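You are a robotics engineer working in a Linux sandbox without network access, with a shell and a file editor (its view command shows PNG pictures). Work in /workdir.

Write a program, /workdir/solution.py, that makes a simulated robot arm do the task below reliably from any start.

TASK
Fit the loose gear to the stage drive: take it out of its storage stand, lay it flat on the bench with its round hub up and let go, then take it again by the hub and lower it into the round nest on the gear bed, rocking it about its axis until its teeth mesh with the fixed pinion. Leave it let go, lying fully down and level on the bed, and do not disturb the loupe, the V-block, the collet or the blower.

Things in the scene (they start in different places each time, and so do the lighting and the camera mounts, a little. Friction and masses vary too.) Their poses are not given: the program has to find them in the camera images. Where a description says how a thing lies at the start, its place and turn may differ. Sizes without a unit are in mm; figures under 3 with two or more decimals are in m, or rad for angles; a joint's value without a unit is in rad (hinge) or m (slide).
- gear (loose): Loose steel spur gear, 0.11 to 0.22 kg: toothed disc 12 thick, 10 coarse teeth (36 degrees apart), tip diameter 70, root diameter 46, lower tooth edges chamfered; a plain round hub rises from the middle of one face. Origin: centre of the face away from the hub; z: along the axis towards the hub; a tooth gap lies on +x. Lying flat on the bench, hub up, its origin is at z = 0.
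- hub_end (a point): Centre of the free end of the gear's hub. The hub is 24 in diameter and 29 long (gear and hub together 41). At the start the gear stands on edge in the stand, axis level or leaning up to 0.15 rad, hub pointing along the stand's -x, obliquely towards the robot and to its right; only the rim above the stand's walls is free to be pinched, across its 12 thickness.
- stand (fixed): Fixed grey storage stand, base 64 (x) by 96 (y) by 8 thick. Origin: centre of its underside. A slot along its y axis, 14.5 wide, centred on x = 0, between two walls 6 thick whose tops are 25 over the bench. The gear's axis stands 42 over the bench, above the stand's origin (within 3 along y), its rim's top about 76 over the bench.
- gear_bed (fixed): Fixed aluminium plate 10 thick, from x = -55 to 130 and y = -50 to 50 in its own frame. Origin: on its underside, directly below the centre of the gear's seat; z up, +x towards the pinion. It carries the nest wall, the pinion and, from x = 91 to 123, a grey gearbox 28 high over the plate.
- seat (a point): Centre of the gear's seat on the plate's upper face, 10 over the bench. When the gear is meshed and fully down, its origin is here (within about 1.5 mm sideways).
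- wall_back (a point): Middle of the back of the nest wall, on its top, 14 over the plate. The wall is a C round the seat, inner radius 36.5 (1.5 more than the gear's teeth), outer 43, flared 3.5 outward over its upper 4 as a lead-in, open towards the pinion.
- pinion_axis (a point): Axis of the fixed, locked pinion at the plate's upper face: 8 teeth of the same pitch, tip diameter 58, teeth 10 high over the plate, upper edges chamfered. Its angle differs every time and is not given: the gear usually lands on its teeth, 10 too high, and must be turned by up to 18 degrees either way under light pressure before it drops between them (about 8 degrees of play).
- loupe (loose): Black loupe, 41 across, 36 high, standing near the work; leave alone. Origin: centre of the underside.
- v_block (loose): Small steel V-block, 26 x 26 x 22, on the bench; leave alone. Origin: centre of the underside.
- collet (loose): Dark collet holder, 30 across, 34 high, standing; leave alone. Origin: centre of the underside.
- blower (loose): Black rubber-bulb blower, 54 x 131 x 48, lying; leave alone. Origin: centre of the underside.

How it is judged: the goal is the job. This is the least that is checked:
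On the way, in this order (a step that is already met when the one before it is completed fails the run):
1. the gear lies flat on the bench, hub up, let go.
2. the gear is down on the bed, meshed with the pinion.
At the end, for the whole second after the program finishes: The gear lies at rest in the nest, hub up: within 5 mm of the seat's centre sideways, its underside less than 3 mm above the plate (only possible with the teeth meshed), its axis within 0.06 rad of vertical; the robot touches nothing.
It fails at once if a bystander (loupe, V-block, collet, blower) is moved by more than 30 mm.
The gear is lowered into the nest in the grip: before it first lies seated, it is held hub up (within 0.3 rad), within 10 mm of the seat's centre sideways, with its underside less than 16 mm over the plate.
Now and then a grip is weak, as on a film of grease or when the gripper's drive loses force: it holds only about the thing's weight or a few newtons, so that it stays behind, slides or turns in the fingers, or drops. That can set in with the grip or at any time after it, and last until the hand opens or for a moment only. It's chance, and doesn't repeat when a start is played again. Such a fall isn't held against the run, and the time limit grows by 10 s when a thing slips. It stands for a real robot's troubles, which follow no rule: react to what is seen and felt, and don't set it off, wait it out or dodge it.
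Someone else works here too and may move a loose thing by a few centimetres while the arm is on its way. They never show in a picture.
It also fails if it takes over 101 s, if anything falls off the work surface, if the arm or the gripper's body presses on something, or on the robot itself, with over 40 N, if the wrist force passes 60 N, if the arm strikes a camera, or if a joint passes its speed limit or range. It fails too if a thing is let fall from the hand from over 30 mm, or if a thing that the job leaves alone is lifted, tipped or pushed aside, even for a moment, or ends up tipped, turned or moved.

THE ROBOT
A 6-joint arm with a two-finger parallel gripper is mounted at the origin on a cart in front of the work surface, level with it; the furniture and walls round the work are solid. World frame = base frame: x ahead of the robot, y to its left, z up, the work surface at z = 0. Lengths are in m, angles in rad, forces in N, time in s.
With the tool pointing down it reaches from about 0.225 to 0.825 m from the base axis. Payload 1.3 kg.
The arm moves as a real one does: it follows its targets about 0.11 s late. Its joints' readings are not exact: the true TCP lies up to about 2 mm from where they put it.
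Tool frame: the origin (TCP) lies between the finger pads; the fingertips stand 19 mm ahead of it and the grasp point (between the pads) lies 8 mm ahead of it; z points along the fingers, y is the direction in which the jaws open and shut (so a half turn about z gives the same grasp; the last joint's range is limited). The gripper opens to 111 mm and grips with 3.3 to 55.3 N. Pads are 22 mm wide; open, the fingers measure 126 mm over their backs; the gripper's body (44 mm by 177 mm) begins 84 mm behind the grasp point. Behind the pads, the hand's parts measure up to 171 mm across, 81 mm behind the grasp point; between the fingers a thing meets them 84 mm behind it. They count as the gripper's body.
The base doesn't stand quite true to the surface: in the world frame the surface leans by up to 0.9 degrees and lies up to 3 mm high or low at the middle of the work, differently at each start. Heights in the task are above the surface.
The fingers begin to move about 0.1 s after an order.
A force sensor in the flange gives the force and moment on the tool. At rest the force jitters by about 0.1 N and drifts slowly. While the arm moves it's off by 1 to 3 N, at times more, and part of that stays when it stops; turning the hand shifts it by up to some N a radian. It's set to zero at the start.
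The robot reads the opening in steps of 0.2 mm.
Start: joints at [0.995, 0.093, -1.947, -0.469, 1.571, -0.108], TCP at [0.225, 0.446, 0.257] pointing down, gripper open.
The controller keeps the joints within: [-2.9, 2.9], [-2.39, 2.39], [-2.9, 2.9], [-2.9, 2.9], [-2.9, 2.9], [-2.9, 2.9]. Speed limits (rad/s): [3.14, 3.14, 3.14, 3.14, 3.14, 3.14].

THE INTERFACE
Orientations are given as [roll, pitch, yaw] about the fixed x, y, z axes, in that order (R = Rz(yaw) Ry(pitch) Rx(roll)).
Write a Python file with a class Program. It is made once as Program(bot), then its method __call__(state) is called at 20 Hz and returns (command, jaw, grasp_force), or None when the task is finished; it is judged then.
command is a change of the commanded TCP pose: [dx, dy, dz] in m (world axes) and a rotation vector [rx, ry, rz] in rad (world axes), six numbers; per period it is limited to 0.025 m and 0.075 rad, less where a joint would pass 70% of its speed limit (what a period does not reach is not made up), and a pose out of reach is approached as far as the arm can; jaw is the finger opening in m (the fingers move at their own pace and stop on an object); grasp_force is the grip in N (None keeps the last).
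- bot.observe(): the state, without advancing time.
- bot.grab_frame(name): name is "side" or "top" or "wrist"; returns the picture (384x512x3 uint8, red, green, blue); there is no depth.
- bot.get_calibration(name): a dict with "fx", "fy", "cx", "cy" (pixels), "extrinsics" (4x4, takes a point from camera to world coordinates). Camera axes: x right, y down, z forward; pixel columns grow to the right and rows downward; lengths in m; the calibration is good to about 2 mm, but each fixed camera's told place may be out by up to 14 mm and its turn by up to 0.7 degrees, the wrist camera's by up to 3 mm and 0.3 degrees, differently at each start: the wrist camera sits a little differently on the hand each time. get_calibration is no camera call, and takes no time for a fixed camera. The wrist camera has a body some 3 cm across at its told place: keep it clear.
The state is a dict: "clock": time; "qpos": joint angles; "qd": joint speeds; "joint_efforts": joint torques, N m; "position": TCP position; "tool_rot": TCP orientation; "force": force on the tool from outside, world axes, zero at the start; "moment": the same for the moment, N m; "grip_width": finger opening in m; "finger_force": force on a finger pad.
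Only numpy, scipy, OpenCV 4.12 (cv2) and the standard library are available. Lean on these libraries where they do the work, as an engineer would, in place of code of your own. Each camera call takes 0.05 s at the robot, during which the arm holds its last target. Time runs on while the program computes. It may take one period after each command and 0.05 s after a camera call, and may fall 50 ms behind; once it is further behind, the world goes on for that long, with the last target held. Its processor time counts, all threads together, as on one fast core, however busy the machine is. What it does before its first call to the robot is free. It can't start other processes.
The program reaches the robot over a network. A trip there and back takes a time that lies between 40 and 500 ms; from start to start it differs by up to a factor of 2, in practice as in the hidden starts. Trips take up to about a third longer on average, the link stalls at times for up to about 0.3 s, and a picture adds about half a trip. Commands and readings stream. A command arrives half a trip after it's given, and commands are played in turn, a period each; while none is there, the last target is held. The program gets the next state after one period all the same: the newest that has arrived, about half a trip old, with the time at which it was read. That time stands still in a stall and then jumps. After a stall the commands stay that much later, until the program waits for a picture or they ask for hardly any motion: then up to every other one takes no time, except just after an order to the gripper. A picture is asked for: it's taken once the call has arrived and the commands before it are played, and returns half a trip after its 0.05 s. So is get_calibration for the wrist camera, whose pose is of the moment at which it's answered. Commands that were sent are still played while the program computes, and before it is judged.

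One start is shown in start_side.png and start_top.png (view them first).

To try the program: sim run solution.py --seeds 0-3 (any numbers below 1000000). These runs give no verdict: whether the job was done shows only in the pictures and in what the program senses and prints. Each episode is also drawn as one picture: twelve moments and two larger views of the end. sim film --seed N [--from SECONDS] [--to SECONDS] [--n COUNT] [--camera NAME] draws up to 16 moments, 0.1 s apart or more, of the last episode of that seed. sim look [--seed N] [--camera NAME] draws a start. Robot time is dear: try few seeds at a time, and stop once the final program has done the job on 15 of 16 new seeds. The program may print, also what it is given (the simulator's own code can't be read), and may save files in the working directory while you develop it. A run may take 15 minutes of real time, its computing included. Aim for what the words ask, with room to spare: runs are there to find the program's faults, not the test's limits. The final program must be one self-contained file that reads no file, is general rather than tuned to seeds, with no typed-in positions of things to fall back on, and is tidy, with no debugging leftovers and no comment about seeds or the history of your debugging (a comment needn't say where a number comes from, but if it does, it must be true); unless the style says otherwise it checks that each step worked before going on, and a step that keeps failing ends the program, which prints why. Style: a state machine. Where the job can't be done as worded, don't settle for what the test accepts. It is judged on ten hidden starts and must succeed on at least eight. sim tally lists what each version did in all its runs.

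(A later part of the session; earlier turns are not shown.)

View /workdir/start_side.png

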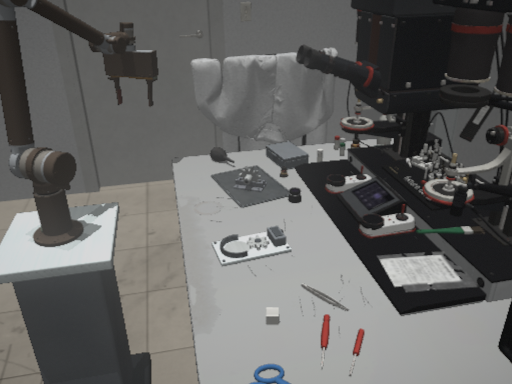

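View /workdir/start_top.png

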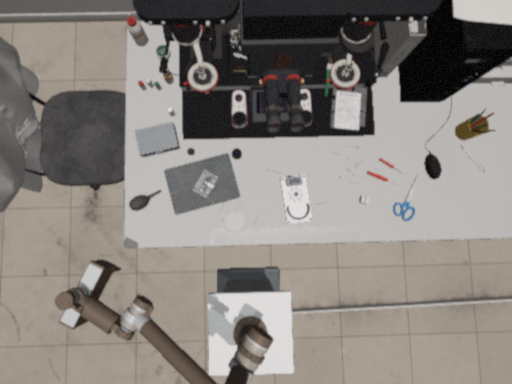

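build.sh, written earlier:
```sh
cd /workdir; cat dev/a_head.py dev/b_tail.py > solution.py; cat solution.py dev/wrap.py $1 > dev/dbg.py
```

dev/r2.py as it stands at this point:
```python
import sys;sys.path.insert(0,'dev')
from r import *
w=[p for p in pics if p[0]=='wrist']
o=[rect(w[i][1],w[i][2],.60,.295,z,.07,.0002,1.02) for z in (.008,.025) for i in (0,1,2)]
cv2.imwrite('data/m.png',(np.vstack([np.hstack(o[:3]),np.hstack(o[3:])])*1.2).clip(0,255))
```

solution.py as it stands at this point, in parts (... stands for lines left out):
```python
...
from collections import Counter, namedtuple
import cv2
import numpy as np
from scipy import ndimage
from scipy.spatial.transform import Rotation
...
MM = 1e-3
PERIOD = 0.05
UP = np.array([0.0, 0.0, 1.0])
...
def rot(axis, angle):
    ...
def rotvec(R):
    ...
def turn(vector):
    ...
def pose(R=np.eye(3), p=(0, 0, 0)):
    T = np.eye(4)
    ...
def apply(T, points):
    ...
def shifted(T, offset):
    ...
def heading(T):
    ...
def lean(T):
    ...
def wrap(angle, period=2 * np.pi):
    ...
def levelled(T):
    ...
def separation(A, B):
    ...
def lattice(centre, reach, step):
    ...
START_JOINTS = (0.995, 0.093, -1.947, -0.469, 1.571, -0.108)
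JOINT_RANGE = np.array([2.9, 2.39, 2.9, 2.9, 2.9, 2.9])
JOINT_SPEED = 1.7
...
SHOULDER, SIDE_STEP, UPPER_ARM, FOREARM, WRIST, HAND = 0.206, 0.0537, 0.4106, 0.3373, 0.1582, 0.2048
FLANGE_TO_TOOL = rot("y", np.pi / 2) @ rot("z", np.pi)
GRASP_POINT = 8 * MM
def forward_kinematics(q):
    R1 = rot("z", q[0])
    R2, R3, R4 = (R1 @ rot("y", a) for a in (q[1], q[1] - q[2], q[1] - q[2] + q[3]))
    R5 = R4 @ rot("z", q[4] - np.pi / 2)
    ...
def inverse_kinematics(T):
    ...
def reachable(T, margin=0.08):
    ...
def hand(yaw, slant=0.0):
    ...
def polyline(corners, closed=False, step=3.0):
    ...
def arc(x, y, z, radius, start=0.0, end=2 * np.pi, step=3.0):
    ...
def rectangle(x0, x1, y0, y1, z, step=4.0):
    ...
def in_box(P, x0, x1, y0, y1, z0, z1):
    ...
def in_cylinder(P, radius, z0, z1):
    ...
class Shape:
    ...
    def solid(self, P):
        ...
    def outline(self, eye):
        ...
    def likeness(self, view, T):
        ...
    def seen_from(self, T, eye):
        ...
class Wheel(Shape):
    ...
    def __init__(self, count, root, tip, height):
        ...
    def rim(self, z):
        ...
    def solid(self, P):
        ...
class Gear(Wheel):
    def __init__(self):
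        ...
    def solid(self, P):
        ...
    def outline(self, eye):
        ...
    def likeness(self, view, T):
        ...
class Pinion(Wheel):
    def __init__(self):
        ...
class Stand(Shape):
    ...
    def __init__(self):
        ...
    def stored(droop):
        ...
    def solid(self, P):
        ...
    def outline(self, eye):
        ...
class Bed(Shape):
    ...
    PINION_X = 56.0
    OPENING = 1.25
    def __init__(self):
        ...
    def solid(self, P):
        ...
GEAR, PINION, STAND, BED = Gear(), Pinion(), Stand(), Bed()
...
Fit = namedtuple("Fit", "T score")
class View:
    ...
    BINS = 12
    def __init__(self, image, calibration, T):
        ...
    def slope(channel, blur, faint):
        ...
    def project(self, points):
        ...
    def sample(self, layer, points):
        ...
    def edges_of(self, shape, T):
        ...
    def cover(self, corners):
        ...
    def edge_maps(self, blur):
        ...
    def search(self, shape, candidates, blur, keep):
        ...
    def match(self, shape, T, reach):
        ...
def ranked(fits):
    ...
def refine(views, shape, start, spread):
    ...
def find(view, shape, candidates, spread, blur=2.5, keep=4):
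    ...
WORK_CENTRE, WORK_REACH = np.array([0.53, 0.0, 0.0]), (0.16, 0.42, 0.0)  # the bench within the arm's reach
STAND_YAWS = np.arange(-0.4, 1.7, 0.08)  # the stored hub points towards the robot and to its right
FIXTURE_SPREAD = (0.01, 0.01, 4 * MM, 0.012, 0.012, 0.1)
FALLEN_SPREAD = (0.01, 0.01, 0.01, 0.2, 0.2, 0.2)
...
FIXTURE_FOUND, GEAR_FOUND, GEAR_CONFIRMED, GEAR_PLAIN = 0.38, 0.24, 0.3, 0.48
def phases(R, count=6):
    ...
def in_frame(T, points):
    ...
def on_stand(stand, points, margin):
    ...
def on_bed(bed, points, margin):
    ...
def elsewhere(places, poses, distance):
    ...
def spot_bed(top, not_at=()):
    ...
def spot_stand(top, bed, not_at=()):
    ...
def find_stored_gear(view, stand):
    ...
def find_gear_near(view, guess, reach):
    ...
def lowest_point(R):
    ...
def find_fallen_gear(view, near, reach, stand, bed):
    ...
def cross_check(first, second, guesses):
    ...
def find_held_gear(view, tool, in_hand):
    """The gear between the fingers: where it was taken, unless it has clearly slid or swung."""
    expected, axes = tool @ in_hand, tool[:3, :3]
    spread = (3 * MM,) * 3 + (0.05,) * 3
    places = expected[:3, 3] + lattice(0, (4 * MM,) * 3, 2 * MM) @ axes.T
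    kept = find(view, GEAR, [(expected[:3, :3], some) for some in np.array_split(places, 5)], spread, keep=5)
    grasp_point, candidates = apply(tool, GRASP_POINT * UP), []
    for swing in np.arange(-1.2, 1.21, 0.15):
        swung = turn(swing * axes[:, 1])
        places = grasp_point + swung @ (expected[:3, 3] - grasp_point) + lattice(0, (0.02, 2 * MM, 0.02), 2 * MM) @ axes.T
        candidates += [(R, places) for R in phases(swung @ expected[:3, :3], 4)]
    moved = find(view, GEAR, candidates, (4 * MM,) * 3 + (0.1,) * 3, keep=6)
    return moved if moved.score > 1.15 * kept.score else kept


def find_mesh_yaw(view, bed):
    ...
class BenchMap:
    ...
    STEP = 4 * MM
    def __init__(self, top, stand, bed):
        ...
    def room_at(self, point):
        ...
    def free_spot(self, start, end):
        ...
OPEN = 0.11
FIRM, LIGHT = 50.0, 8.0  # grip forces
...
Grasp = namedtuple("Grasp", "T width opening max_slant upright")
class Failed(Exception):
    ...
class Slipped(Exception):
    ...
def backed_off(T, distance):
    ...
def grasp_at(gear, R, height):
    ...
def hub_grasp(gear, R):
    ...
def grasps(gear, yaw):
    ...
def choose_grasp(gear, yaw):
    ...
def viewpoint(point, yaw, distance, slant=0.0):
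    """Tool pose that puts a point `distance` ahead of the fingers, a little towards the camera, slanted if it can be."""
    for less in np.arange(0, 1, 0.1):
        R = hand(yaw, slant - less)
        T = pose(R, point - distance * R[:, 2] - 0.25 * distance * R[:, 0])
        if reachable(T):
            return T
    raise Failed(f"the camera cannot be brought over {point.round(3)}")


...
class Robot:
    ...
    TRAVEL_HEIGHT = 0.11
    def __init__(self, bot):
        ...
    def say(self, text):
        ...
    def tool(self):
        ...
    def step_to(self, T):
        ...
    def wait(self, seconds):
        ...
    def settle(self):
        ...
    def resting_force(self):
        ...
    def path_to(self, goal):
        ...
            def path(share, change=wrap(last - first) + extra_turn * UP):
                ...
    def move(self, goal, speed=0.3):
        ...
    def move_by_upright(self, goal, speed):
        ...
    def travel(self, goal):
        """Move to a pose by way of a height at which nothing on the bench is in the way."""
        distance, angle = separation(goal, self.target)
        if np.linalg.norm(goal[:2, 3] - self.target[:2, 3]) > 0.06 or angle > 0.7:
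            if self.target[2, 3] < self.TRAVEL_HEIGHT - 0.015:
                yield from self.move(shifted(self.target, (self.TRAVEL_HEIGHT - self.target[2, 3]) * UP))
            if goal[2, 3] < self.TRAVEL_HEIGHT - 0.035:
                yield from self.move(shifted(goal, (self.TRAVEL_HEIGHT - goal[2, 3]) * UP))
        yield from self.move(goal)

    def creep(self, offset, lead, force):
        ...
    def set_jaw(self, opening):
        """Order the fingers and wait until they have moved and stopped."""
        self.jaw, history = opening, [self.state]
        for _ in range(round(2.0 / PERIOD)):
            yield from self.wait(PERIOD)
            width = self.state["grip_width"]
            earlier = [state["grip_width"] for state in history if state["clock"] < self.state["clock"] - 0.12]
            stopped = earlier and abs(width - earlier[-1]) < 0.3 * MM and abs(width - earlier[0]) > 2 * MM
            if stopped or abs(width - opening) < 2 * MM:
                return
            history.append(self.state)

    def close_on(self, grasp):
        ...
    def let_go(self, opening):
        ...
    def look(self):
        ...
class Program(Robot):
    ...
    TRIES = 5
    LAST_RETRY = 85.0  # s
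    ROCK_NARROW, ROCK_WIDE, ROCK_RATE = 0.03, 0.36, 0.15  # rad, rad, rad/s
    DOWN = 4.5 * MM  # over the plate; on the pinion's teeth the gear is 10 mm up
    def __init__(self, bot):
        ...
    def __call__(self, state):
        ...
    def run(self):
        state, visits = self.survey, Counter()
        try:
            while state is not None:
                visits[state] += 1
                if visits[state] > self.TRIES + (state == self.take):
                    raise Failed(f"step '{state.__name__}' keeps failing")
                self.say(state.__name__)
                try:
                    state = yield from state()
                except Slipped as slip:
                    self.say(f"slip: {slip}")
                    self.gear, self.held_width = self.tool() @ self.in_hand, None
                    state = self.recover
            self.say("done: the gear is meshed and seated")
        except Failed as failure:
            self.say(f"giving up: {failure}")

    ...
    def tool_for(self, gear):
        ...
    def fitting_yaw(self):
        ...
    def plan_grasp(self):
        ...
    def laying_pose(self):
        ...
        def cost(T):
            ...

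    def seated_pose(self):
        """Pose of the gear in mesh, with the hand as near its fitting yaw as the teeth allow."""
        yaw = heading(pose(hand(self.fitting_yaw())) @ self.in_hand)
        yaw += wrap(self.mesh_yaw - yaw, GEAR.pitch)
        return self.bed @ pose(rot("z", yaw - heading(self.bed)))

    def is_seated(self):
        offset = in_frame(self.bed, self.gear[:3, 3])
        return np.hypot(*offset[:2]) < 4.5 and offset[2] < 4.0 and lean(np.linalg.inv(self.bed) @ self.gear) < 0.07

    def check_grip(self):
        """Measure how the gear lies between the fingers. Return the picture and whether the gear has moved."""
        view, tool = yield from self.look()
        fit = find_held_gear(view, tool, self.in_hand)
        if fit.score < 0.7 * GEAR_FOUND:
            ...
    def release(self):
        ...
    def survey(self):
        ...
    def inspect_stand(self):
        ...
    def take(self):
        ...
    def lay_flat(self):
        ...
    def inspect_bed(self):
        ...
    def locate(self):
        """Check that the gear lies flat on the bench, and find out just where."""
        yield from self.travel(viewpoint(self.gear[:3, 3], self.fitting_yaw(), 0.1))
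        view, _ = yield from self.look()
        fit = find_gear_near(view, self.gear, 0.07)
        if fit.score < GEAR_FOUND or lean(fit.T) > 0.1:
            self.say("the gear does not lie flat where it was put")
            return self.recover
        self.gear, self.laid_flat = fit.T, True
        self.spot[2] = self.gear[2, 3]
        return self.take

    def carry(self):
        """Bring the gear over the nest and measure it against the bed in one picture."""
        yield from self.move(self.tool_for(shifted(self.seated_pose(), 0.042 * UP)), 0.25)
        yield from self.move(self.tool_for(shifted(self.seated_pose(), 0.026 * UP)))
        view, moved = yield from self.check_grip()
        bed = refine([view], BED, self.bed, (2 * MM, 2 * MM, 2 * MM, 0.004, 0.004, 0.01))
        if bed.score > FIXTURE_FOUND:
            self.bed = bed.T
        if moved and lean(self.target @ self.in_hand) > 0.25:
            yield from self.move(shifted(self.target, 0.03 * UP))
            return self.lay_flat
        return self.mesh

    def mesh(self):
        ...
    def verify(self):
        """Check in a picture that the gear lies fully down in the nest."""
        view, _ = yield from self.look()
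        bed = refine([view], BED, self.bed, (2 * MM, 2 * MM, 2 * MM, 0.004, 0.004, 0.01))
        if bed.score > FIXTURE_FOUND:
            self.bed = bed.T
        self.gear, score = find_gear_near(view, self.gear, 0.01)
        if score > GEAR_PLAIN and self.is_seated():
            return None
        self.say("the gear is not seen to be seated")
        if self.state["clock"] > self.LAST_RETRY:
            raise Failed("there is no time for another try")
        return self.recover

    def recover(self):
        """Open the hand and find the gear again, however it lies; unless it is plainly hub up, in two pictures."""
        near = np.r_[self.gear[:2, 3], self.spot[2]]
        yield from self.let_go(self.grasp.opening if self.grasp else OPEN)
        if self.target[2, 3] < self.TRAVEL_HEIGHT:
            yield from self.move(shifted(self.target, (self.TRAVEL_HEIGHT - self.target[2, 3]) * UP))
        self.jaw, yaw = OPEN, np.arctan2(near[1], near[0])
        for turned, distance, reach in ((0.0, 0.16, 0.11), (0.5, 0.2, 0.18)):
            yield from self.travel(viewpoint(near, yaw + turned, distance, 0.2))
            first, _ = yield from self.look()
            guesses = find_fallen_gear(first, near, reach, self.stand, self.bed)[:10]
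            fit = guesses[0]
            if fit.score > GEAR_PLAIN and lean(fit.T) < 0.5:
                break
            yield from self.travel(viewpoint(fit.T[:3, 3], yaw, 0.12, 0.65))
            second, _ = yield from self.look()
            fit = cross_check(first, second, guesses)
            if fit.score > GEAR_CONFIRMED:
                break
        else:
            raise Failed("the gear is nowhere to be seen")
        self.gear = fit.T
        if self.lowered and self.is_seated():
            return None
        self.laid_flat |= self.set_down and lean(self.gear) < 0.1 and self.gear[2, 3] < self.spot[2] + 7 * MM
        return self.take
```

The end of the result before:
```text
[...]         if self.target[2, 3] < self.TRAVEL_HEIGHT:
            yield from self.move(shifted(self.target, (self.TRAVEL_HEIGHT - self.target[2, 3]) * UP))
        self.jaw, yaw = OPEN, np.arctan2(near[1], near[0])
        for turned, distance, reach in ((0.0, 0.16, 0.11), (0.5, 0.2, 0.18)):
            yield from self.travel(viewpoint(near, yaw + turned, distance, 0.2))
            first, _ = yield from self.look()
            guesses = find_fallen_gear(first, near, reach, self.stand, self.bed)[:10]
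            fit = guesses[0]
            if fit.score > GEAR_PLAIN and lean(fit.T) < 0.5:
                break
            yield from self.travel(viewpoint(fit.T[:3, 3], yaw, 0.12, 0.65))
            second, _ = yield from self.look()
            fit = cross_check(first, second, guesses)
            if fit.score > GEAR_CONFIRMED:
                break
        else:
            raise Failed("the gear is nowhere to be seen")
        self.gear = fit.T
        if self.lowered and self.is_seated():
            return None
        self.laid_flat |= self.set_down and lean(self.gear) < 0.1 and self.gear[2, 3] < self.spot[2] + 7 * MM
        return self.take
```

```bash
cd /workdir; python3 - <<'E'
s=open('/workdir/dev/b_tail.py').read()
def rep(a,b,n=1):
    global s
    assert s.count(a)==n,(a,s.count(a));s=s.replace(a,b)
rep('''    grasp_point, candidates = apply(tool, GRASP_POINT * UP), []
''','''    grasp_point, candidates = apply(tool, GRASP_POINT * UP), []
    slides = lattice(0, (0.02, 2 * MM, 0.02), 2 * MM) @ axes.T
''')
rep(" + lattice(0, (0.02, 2 * MM, 0.02), 2 * MM) @ axes.T\n        cand"," + slides\n        cand")
rep('''a little towards the camera, slanted if it can be."""''','''a little towards the camera.

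    The hand is slanted less than asked if the joints require it.
    """''')
rep('''        distance, angle = separation(goal, self.target)
        if np.linalg.norm(goal[:2, 3] - self.target[:2, 3]) > 0.06 or angle > 0.7:''','''        if np.linalg.norm(goal[:2, 3] - self.target[:2, 3]) > 0.06 or separation(goal, self.target)[1] > 0.7:''')
rep('''            stopped = earlier and abs(width - earlier[-1]) < 0.3 * MM and abs(width - earlier[0]) > 2 * MM
            if stopped or abs(width - opening) < 2 * MM:
''','''            moved = abs(width - opening) < abs(history[0]["grip_width"] - opening) - 2 * MM
            if moved and earlier and abs(width - earlier[-1]) < 0.3 * MM or abs(width - opening) < 2 * MM:
''')
rep("self.let_go(self.grasp.opening if self.grasp else OPEN)","self.let_go(max(self.jaw, self.grasp.opening) if self.grasp else OPEN)")
rep("if fit.score < GEAR_FOUND or lean(fit.T) > 0.1:","if fit.score < GEAR_PLAIN or lean(fit.T) > 0.1:")
rep('''        bed = refine([view], BED, self.bed, (2 * MM, 2 * MM, 2 * MM, 0.004, 0.004, 0.01))
        if bed.score > FIXTURE_FOUND:
            self.bed = bed.T
''','''        self.remeasure_bed(view)
''',2)
rep('''    def is_seated(self):
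        offset = in_frame(self.bed, self.gear[:3, 3])
        return np.hypot(*offset[:2]) < 4.5 and offset[2] < 4.0 and lean(np.linalg.inv(self.bed) @ self.gear) < 0.07
''','''    def remeasure_bed(self, view):
        """Take the bed's pose from the same picture as the gear's, so that the camera's errors cancel."""
        bed = refine([view], BED, self.bed, (2 * MM, 2 * MM, 2 * MM, 0.004, 0.004, 0.01))
        if bed.score > FIXTURE_FOUND:
            self.bed = bed.T

    def is_seated(self):
        """Whether the gear is fully down, allowing for the millimetre or so that its measured height may be out."""
        offset, tilt = in_frame(self.bed, self.gear[:3, 3]), lean(np.linalg.inv(self.bed) @ self.gear)
        aside = np.hypot(*offset[:2])
        self.say(f"the gear lies {aside:.1f} mm from the seat, {offset[2]:.1f} mm up, leaning {tilt:.3f} rad")
        return aside < 4.5 and offset[2] < 3.5 and tilt < 0.06
''')
rep("visits[state] > self.TRIES + (state == self.take)","visits[state] > self.TRIES")
rep("    TRIES = 5\n","    TRIES = 6  # visits to any one state\n")
open('/workdir/dev/b_tail.py','w').write(s)
E
sh dev/build.sh; awk 'length>120' solution.py; python3 -m pyflakes solution.py 2>/dev/null; sim run solution.py --seeds 300-307 | grep -Ev "  (survey|inspect_stand|inspect_bed|locate|printed:)$" | cut -c1-150
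```

```text
seed 300: ran (44.44 s, 1.55 s of it while the program computed)
  peaks (forces smoothed over 0.04 s; joint_speed as a share of its limit): {'wrist_N': 9.94, 'joint_speed': 0.44}
      4.2 s  take
     10.8 s  lay_flat
     25.6 s  take
     31.9 s  carry
     34.2 s  mesh
     41.8 s  verify
     42.9 s  the gear lies 0.9 mm from the seat, 0.7 mm up, leaning 0.003 rad
     42.9 s  done: the gear is meshed and seated
seed 301: ran (50.93 s, 1.59 s of it while the program computed)
  peaks (forces smoothed over 0.04 s; joint_speed as a share of its limit): {'wrist_N': 7.55, 'joint_speed': 0.42}
      4.6 s  take
     12.1 s  lay_flat
     31.9 s  take
     38.5 s  carry
     41.1 s  mesh
     48.2 s  verify
     49.4 s  the gear lies 0.3 mm from the seat, 0.4 mm up, leaning 0.008 rad
     49.4 s  done: the gear is meshed and seated
seed 302: ran (50.69 s, 1.65 s of it while the program computed)
  peaks (forces smoothed over 0.04 s; joint_speed as a share of its limit): {'wrist_N': 9.71, 'joint_speed': 0.34}
      4.4 s  take
     11.9 s  lay_flat
     31.0 s  take
     38.0 s  carry
     40.8 s  mesh
     47.9 s  verify
     49.2 s  the gear lies 1.5 mm from the seat, 0.3 mm up, leaning 0.009 rad
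     49.2 s  done: the gear is meshed and seated
seed 303: ran (48.28 s, 1.66 s of it while the program computed)
  peaks (forces smoothed over 0.04 s; joint_speed as a share of its limit): {'wrist_N': 7.33, 'joint_speed': 0.43}
      3.9 s  take
     10.8 s  lay_flat
     29.9 s  take
     36.8 s  carry
     38.9 s  mesh
     45.5 s  verify
     46.8 s  the gear lies 0.4 mm from the seat, 0.3 mm up, leaning 0.004 rad
     46.8 s  done: the gear is meshed and seated
seed 304: ran (42.93 s, 1.64 s of it while the program computed)
  peaks (forces smoothed over 0.04 s; joint_speed as a share of its limit): {'wrist_N': 8.57, 'joint_speed': 0.53}
      4.0 s  take
     11.2 s  lay_flat
     25.4 s  take
     31.4 s  carry
     34.2 s  mesh
     40.6 s  verify
     41.5 s  the gear lies 0.9 mm from the seat, 0.9 mm up, leaning 0.008 rad
     41.5 s  done: the gear is meshed and seated
seed 305: ran (55.03 s, 1.62 s of it while the program computed)
  peaks (forces smoothed over 0.04 s; joint_speed as a share of its limit): {'wrist_N': 10.37, 'joint_speed': 0.51}
      5.0 s  take
     13.4 s  lay_flat
     33.8 s  take
     41.9 s  carry
     45.1 s  mesh
     52.3 s  verify
     53.5 s  the gear lies 0.7 mm from the seat, -0.1 mm up, leaning 0.011 rad
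     53.5 s  done: the gear is meshed and seated
seed 306: ran (45.24 s, 1.66 s of it while the program computed)
  peaks (forces smoothed over 0.04 s; joint_speed as a share of its limit): {'wrist_N': 10.1, 'joint_speed': 0.44}
      4.5 s  take
     11.3 s  lay_flat
     27.6 s  take
     33.8 s  carry
     36.4 s  mesh
     42.9 s  verify
     43.8 s  the gear lies 1.3 mm from the seat, 0.6 mm up, leaning 0.013 rad
     43.8 s  done: the gear is meshed and seated
seed 307: ran (42.28 s, 1.65 s of it while the program computed)
  peaks (forces smoothed over 0.04 s; joint_speed as a share of its limit): {'wrist_N': 15.94, 'joint_speed': 0.49}
      5.1 s  take
     11.8 s  lay_flat
     25.0 s  take
     30.6 s  carry
     33.4 s  mesh
     39.9 s  verify
     40.8 s  the gear lies 0.3 mm from the seat, 0.7 mm up, leaning 0.013 rad
     40.8 s  done: the gear is meshed and seated
seed 300 drawn, picture: /workdir/pics/film_31_300.png
seed 301 drawn, picture: /workdir/pics/film_31_301.png
seed 302 drawn, picture: /workdir/pics/film_31_302.png
seed 303 drawn, picture: /workdir/pics/film_31_303.png
seed 304 drawn, picture: /workdir/pics/film_31_304.png
seed 305 drawn, picture: /workdir/pics/film_31_305.png
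seed 306 drawn, picture: /workdir/pics/film_31_306.png
seed 307 drawn, picture: /workdir/pics/film_31_307.png
8 run
```

```bash
cd /workdir; sim run solution.py --seeds 308-315 | grep -Ev "  (survey|inspect_stand|inspect_bed|locate|printed:)$|drawn" | cut -c1-150
python3 -c "
import cv2,numpy as np,glob
o=[]
for s in range(300,316):
    im=cv2.imread(sorted(glob.glob(f'pics/film_*_{s}.png'))[-1]);w=cv2.resize(im[675:,:600],(480,360));cv2.putText(w,str(s),(5,40),0,.8,(0,255,255),2);o.append(w)
cv2.imwrite('data/m.png',np.vstack([np.hstack(o[i:i+4]) for i in range(0,16,4)]))"
```

View /workdir/data/m.png

```text
seed 308: ran (52.58 s, 1.64 s of it while the program computed)
  peaks (forces smoothed over 0.04 s; joint_speed as a share of its limit): {'wrist_N': 9.93, 'joint_speed': 0.5}
      4.2 s  take
     11.8 s  the grip does not reach its force; gripping anew
     14.2 s  lay_flat
     33.8 s  take
     40.5 s  carry
     42.9 s  mesh
     49.8 s  verify
     51.1 s  the gear lies 1.3 mm from the seat, 0.6 mm up, leaning 0.002 rad
     51.1 s  done: the gear is meshed and seated
seed 309: ran (49.65 s, 1.64 s of it while the program computed)
  peaks (forces smoothed over 0.04 s; joint_speed as a share of its limit): {'wrist_N': 9.48, 'joint_speed': 0.38}
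      4.5 s  take
     12.3 s  lay_flat
     31.5 s  take
     38.0 s  carry
     40.9 s  mesh
     47.5 s  verify
     48.2 s  the gear lies 1.5 mm from the seat, -0.4 mm up, leaning 0.017 rad
     48.2 s  done: the gear is meshed and seated
seed 310: ran (48.75 s, 1.68 s of it while the program computed)
  peaks (forces smoothed over 0.04 s; joint_speed as a share of its limit): {'wrist_N': 7.06, 'joint_speed': 0.43}
      4.2 s  take
     12.1 s  lay_flat
     29.3 s  take
     36.9 s  carry
     39.5 s  mesh
     46.1 s  verify
     47.2 s  the gear lies 0.4 mm from the seat, 0.5 mm up, leaning 0.006 rad
     47.2 s  done: the gear is meshed and seated
seed 311: ran (44.98 s, 1.69 s of it while the program computed)
  peaks (forces smoothed over 0.04 s; joint_speed as a share of its limit): {'wrist_N': 7.89, 'joint_speed': 0.44}
      3.7 s  take
     10.9 s  lay_flat
     27.1 s  take
     34.0 s  carry
     36.2 s  mesh
     42.6 s  verify
     43.5 s  the gear lies 1.4 mm from the seat, -0.1 mm up, leaning 0.003 rad
     43.5 s  done: the gear is meshed and seated
seed 312: ran (50.88 s, 1.69 s of it while the program computed)
  peaks (forces smoothed over 0.04 s; joint_speed as a share of its limit): {'wrist_N': 11.57, 'joint_speed': 0.52}
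      4.3 s  take
     12.0 s  lay_flat
     30.1 s  take
     38.0 s  carry
     40.6 s  mesh
     48.1 s  verify
     49.4 s  the gear lies 0.9 mm from the seat, 0.1 mm up, leaning 0.006 rad
     49.4 s  done: the gear is meshed and seated
seed 313: ran (46.48 s, 1.63 s of it while the program computed)
  peaks (forces smoothed over 0.04 s; joint_speed as a share of its limit): {'wrist_N': 9.07, 'joint_speed': 0.5}
      3.9 s  take
     10.8 s  lay_flat
     29.6 s  take
     35.3 s  carry
     37.6 s  mesh
     44.1 s  verify
     45.0 s  the gear lies 1.4 mm from the seat, 0.8 mm up, leaning 0.005 rad
     45.0 s  done: the gear is meshed and seated
seed 314: ran (48.91 s, 1.66 s of it while the program computed)
  peaks (forces smoothed over 0.04 s; joint_speed as a share of its limit): {'wrist_N': 7.31, 'joint_speed': 0.53}
      4.0 s  take
     11.5 s  the grip does not reach its force; gripping anew
     13.7 s  lay_flat
     29.0 s  take
     35.2 s  the grip does not reach its force; gripping anew
     37.5 s  carry
     40.0 s  mesh
     46.4 s  verify
     47.4 s  the gear lies 0.1 mm from the seat, 0.4 mm up, leaning 0.007 rad
     47.4 s  done: the gear is meshed and seated
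seed 315: ran (47.85 s, 1.62 s of it while the program computed)
  peaks (forces smoothed over 0.04 s; joint_speed as a share of its limit): {'wrist_N': 6.94, 'joint_speed': 0.34}
      4.0 s  take
     10.9 s  lay_flat
     29.4 s  take
     36.4 s  carry
     38.8 s  mesh
     45.4 s  verify
     46.4 s  the gear lies 0.3 mm from the seat, -0.2 mm up, leaning 0.009 rad
     46.4 s  done: the gear is meshed and seated
8 run
```

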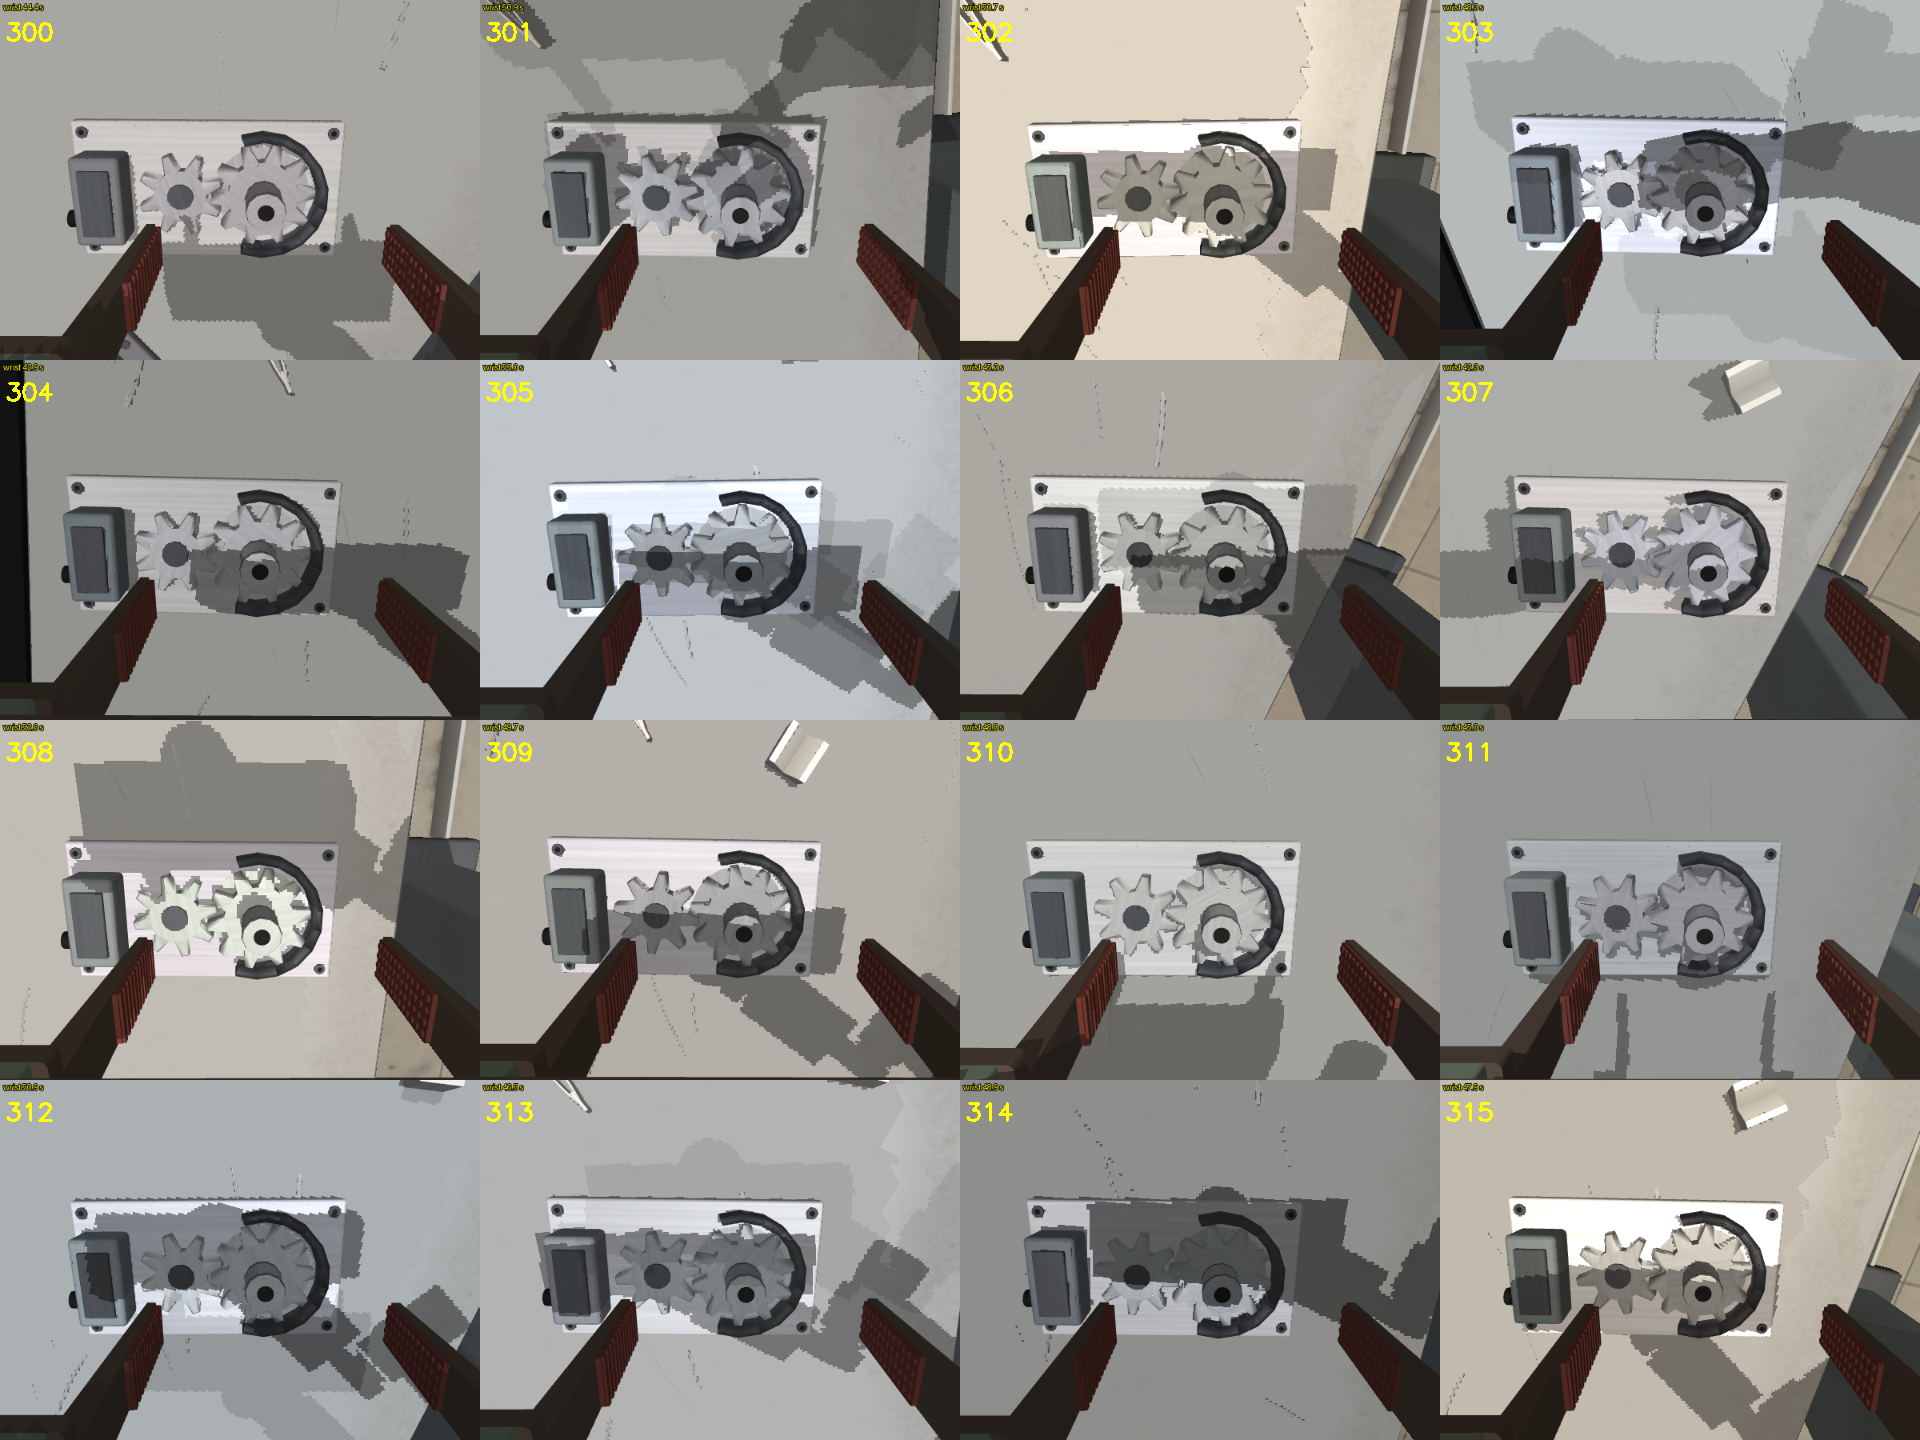

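```bash
cd /workdir; python3 -c "
import cv2,numpy as np,glob
o=[]
for s in range(300,316):
    im=cv2.imread(sorted(glob.glob(f'pics/film_*_{s}.png'))[-1]);a=im[0:225,0:300];b=im[450:675,900:1200]
    g=lambda x:cv2.cvtColor(x,6)
    w=cv2.resize(np.dstack([g(a),g(a),g(b)])[65:205,95:235],(420,420),interpolation=2);cv2.putText(w,str(s),(5,30),0,.8,(0,255,255),2);o.append(w)
cv2.imwrite('data/m.png',np.vstack([np.hstack(o[i:i+4]) for i in range(0,16,4)]))"; sim tally | tail -30; sed -n 1,25p solution.py; grep -n "open(\|seed\|pickle" solution.py
```

View /workdir/data/m.png

```text
versions 1-4: 7 runs
version 5, dev/dbg.py: 3 runs, on seeds 5-7; peak wrist force 11 N, highest fall 0 mm, largest shift of a thing to be left alone 0 mm
version 6, dev/dbg_a.py: 1 runs, on seeds 8; peak wrist force 7 N, highest fall 13 mm, largest shift of a thing to be left alone 0 mm
version 7, dev/dbg_b.py: 1 runs, on seeds 9; peak wrist force 14 N, highest fall 20 mm, largest shift of a thing to be left alone 0 mm
version 8, dev/dbg_c.py: 1 runs, on seeds 10; peak wrist force 7 N, highest fall 20 mm, largest shift of a thing to be left alone 0 mm
version 9, dev/dbg_d.py: 1 runs, on seeds 11; peak wrist force 6 N, highest fall 0 mm, largest shift of a thing to be left alone 0 mm
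version 10, dev/dbg_a.py: 1 runs, on seeds 12; peak wrist force 3 N, highest fall 3 mm, largest shift of a thing to be left alone 0 mm
version 11, dev/dbg_b.py: 1 runs, on seeds 13; peak wrist force 10 N, highest fall 14 mm, largest shift of a thing to be left alone 0 mm
version 12, dev/dbg_c.py: 1 runs, on seeds 14; peak wrist force 13 N, highest fall 20 mm, largest shift of a thing to be left alone 0 mm
version 13, dev/dbg_a.py: 1 runs, on seeds 15; peak wrist force 9 N, highest fall 10 mm, largest shift of a thing to be left alone 0 mm
version 14, dev/dbg_b.py: 1 runs, on seeds 16; peak wrist force 6 N, highest fall 0 mm, largest shift of a thing to be left alone 0 mm
version 15, dev/dbg.py: 4 runs, on seeds 200-203; peak wrist force 27 N, highest fall 0 mm, largest shift of a thing to be left alone 0 mm
version 16, solution.py as it stands: 16 runs, on seeds 300-315; peak wrist force 16 N, highest fall 0 mm, largest shift of a thing to be left alone 0 mm
"""Take the gear from its stand, lay it flat on the bench, take it again and mesh it with the pinion.

Things are found by fitting edge models to the pictures: roughly in the top camera, then closely in
the wrist camera. The hub is first taken with the hand slanted, so that a quarter turn about the
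jaw axis brings the gear hub up with the hand still above it.

The program is a state machine. Each state is a generator that yields one command per period and
returns the next state. Poses are 4x4 matrices; lengths are in m unless a comment says mm.
"""
from collections import Counter, namedtuple

import cv2
import numpy as np
from scipy import ndimage
from scipy.spatial.transform import Rotation

cv2.setNumThreads(1)

MM = 1e-3
PERIOD = 0.05
UP = np.array([0.0, 0.0, 1.0])

# ------------------------------------------------------------------------------------- geometry
```

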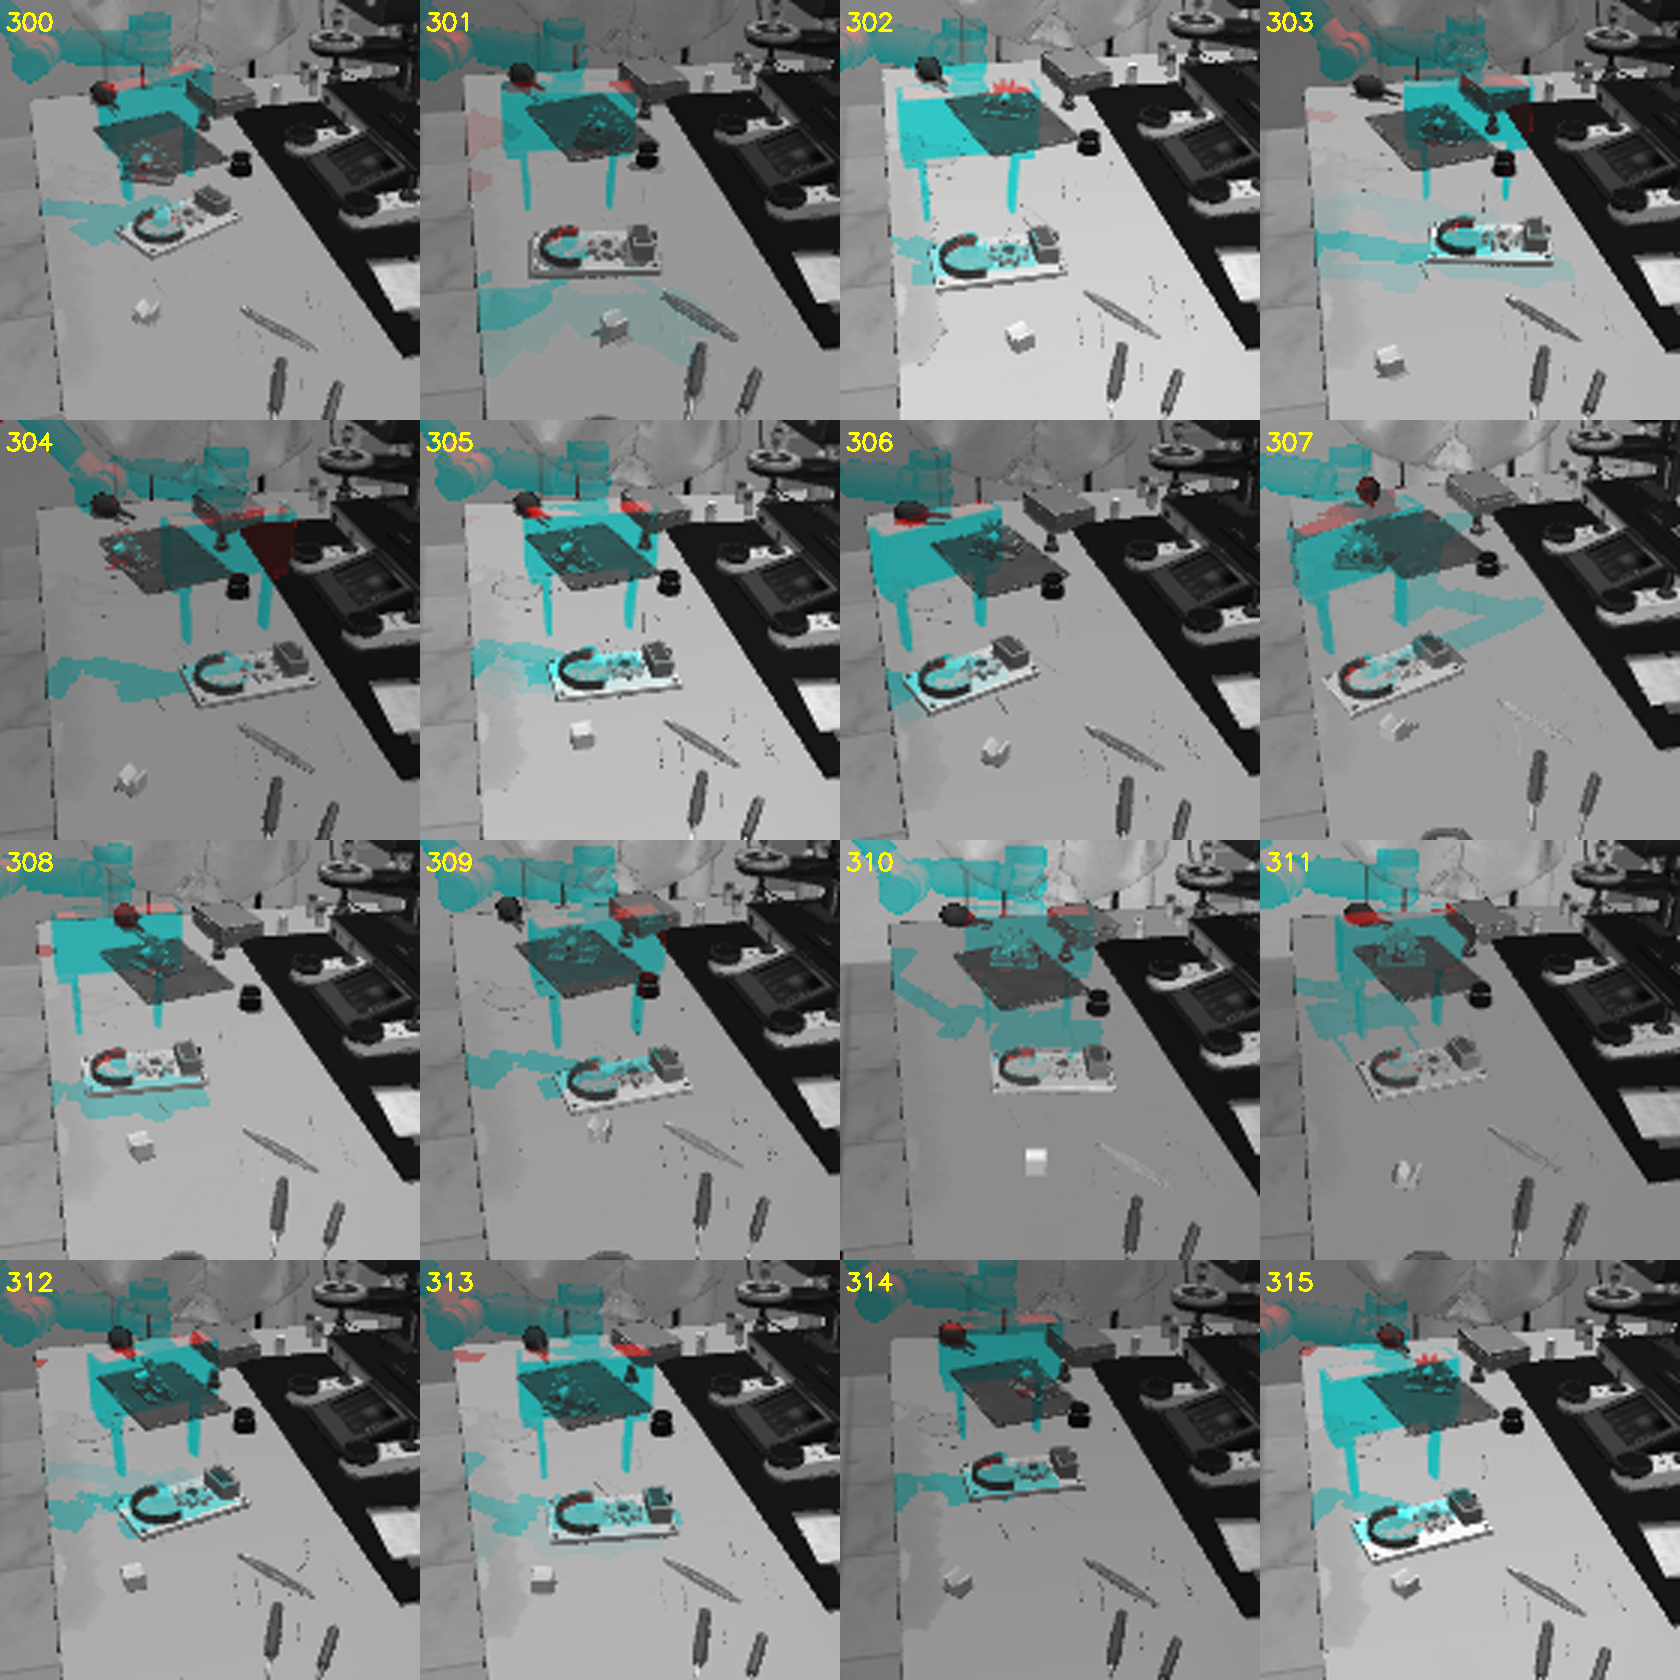

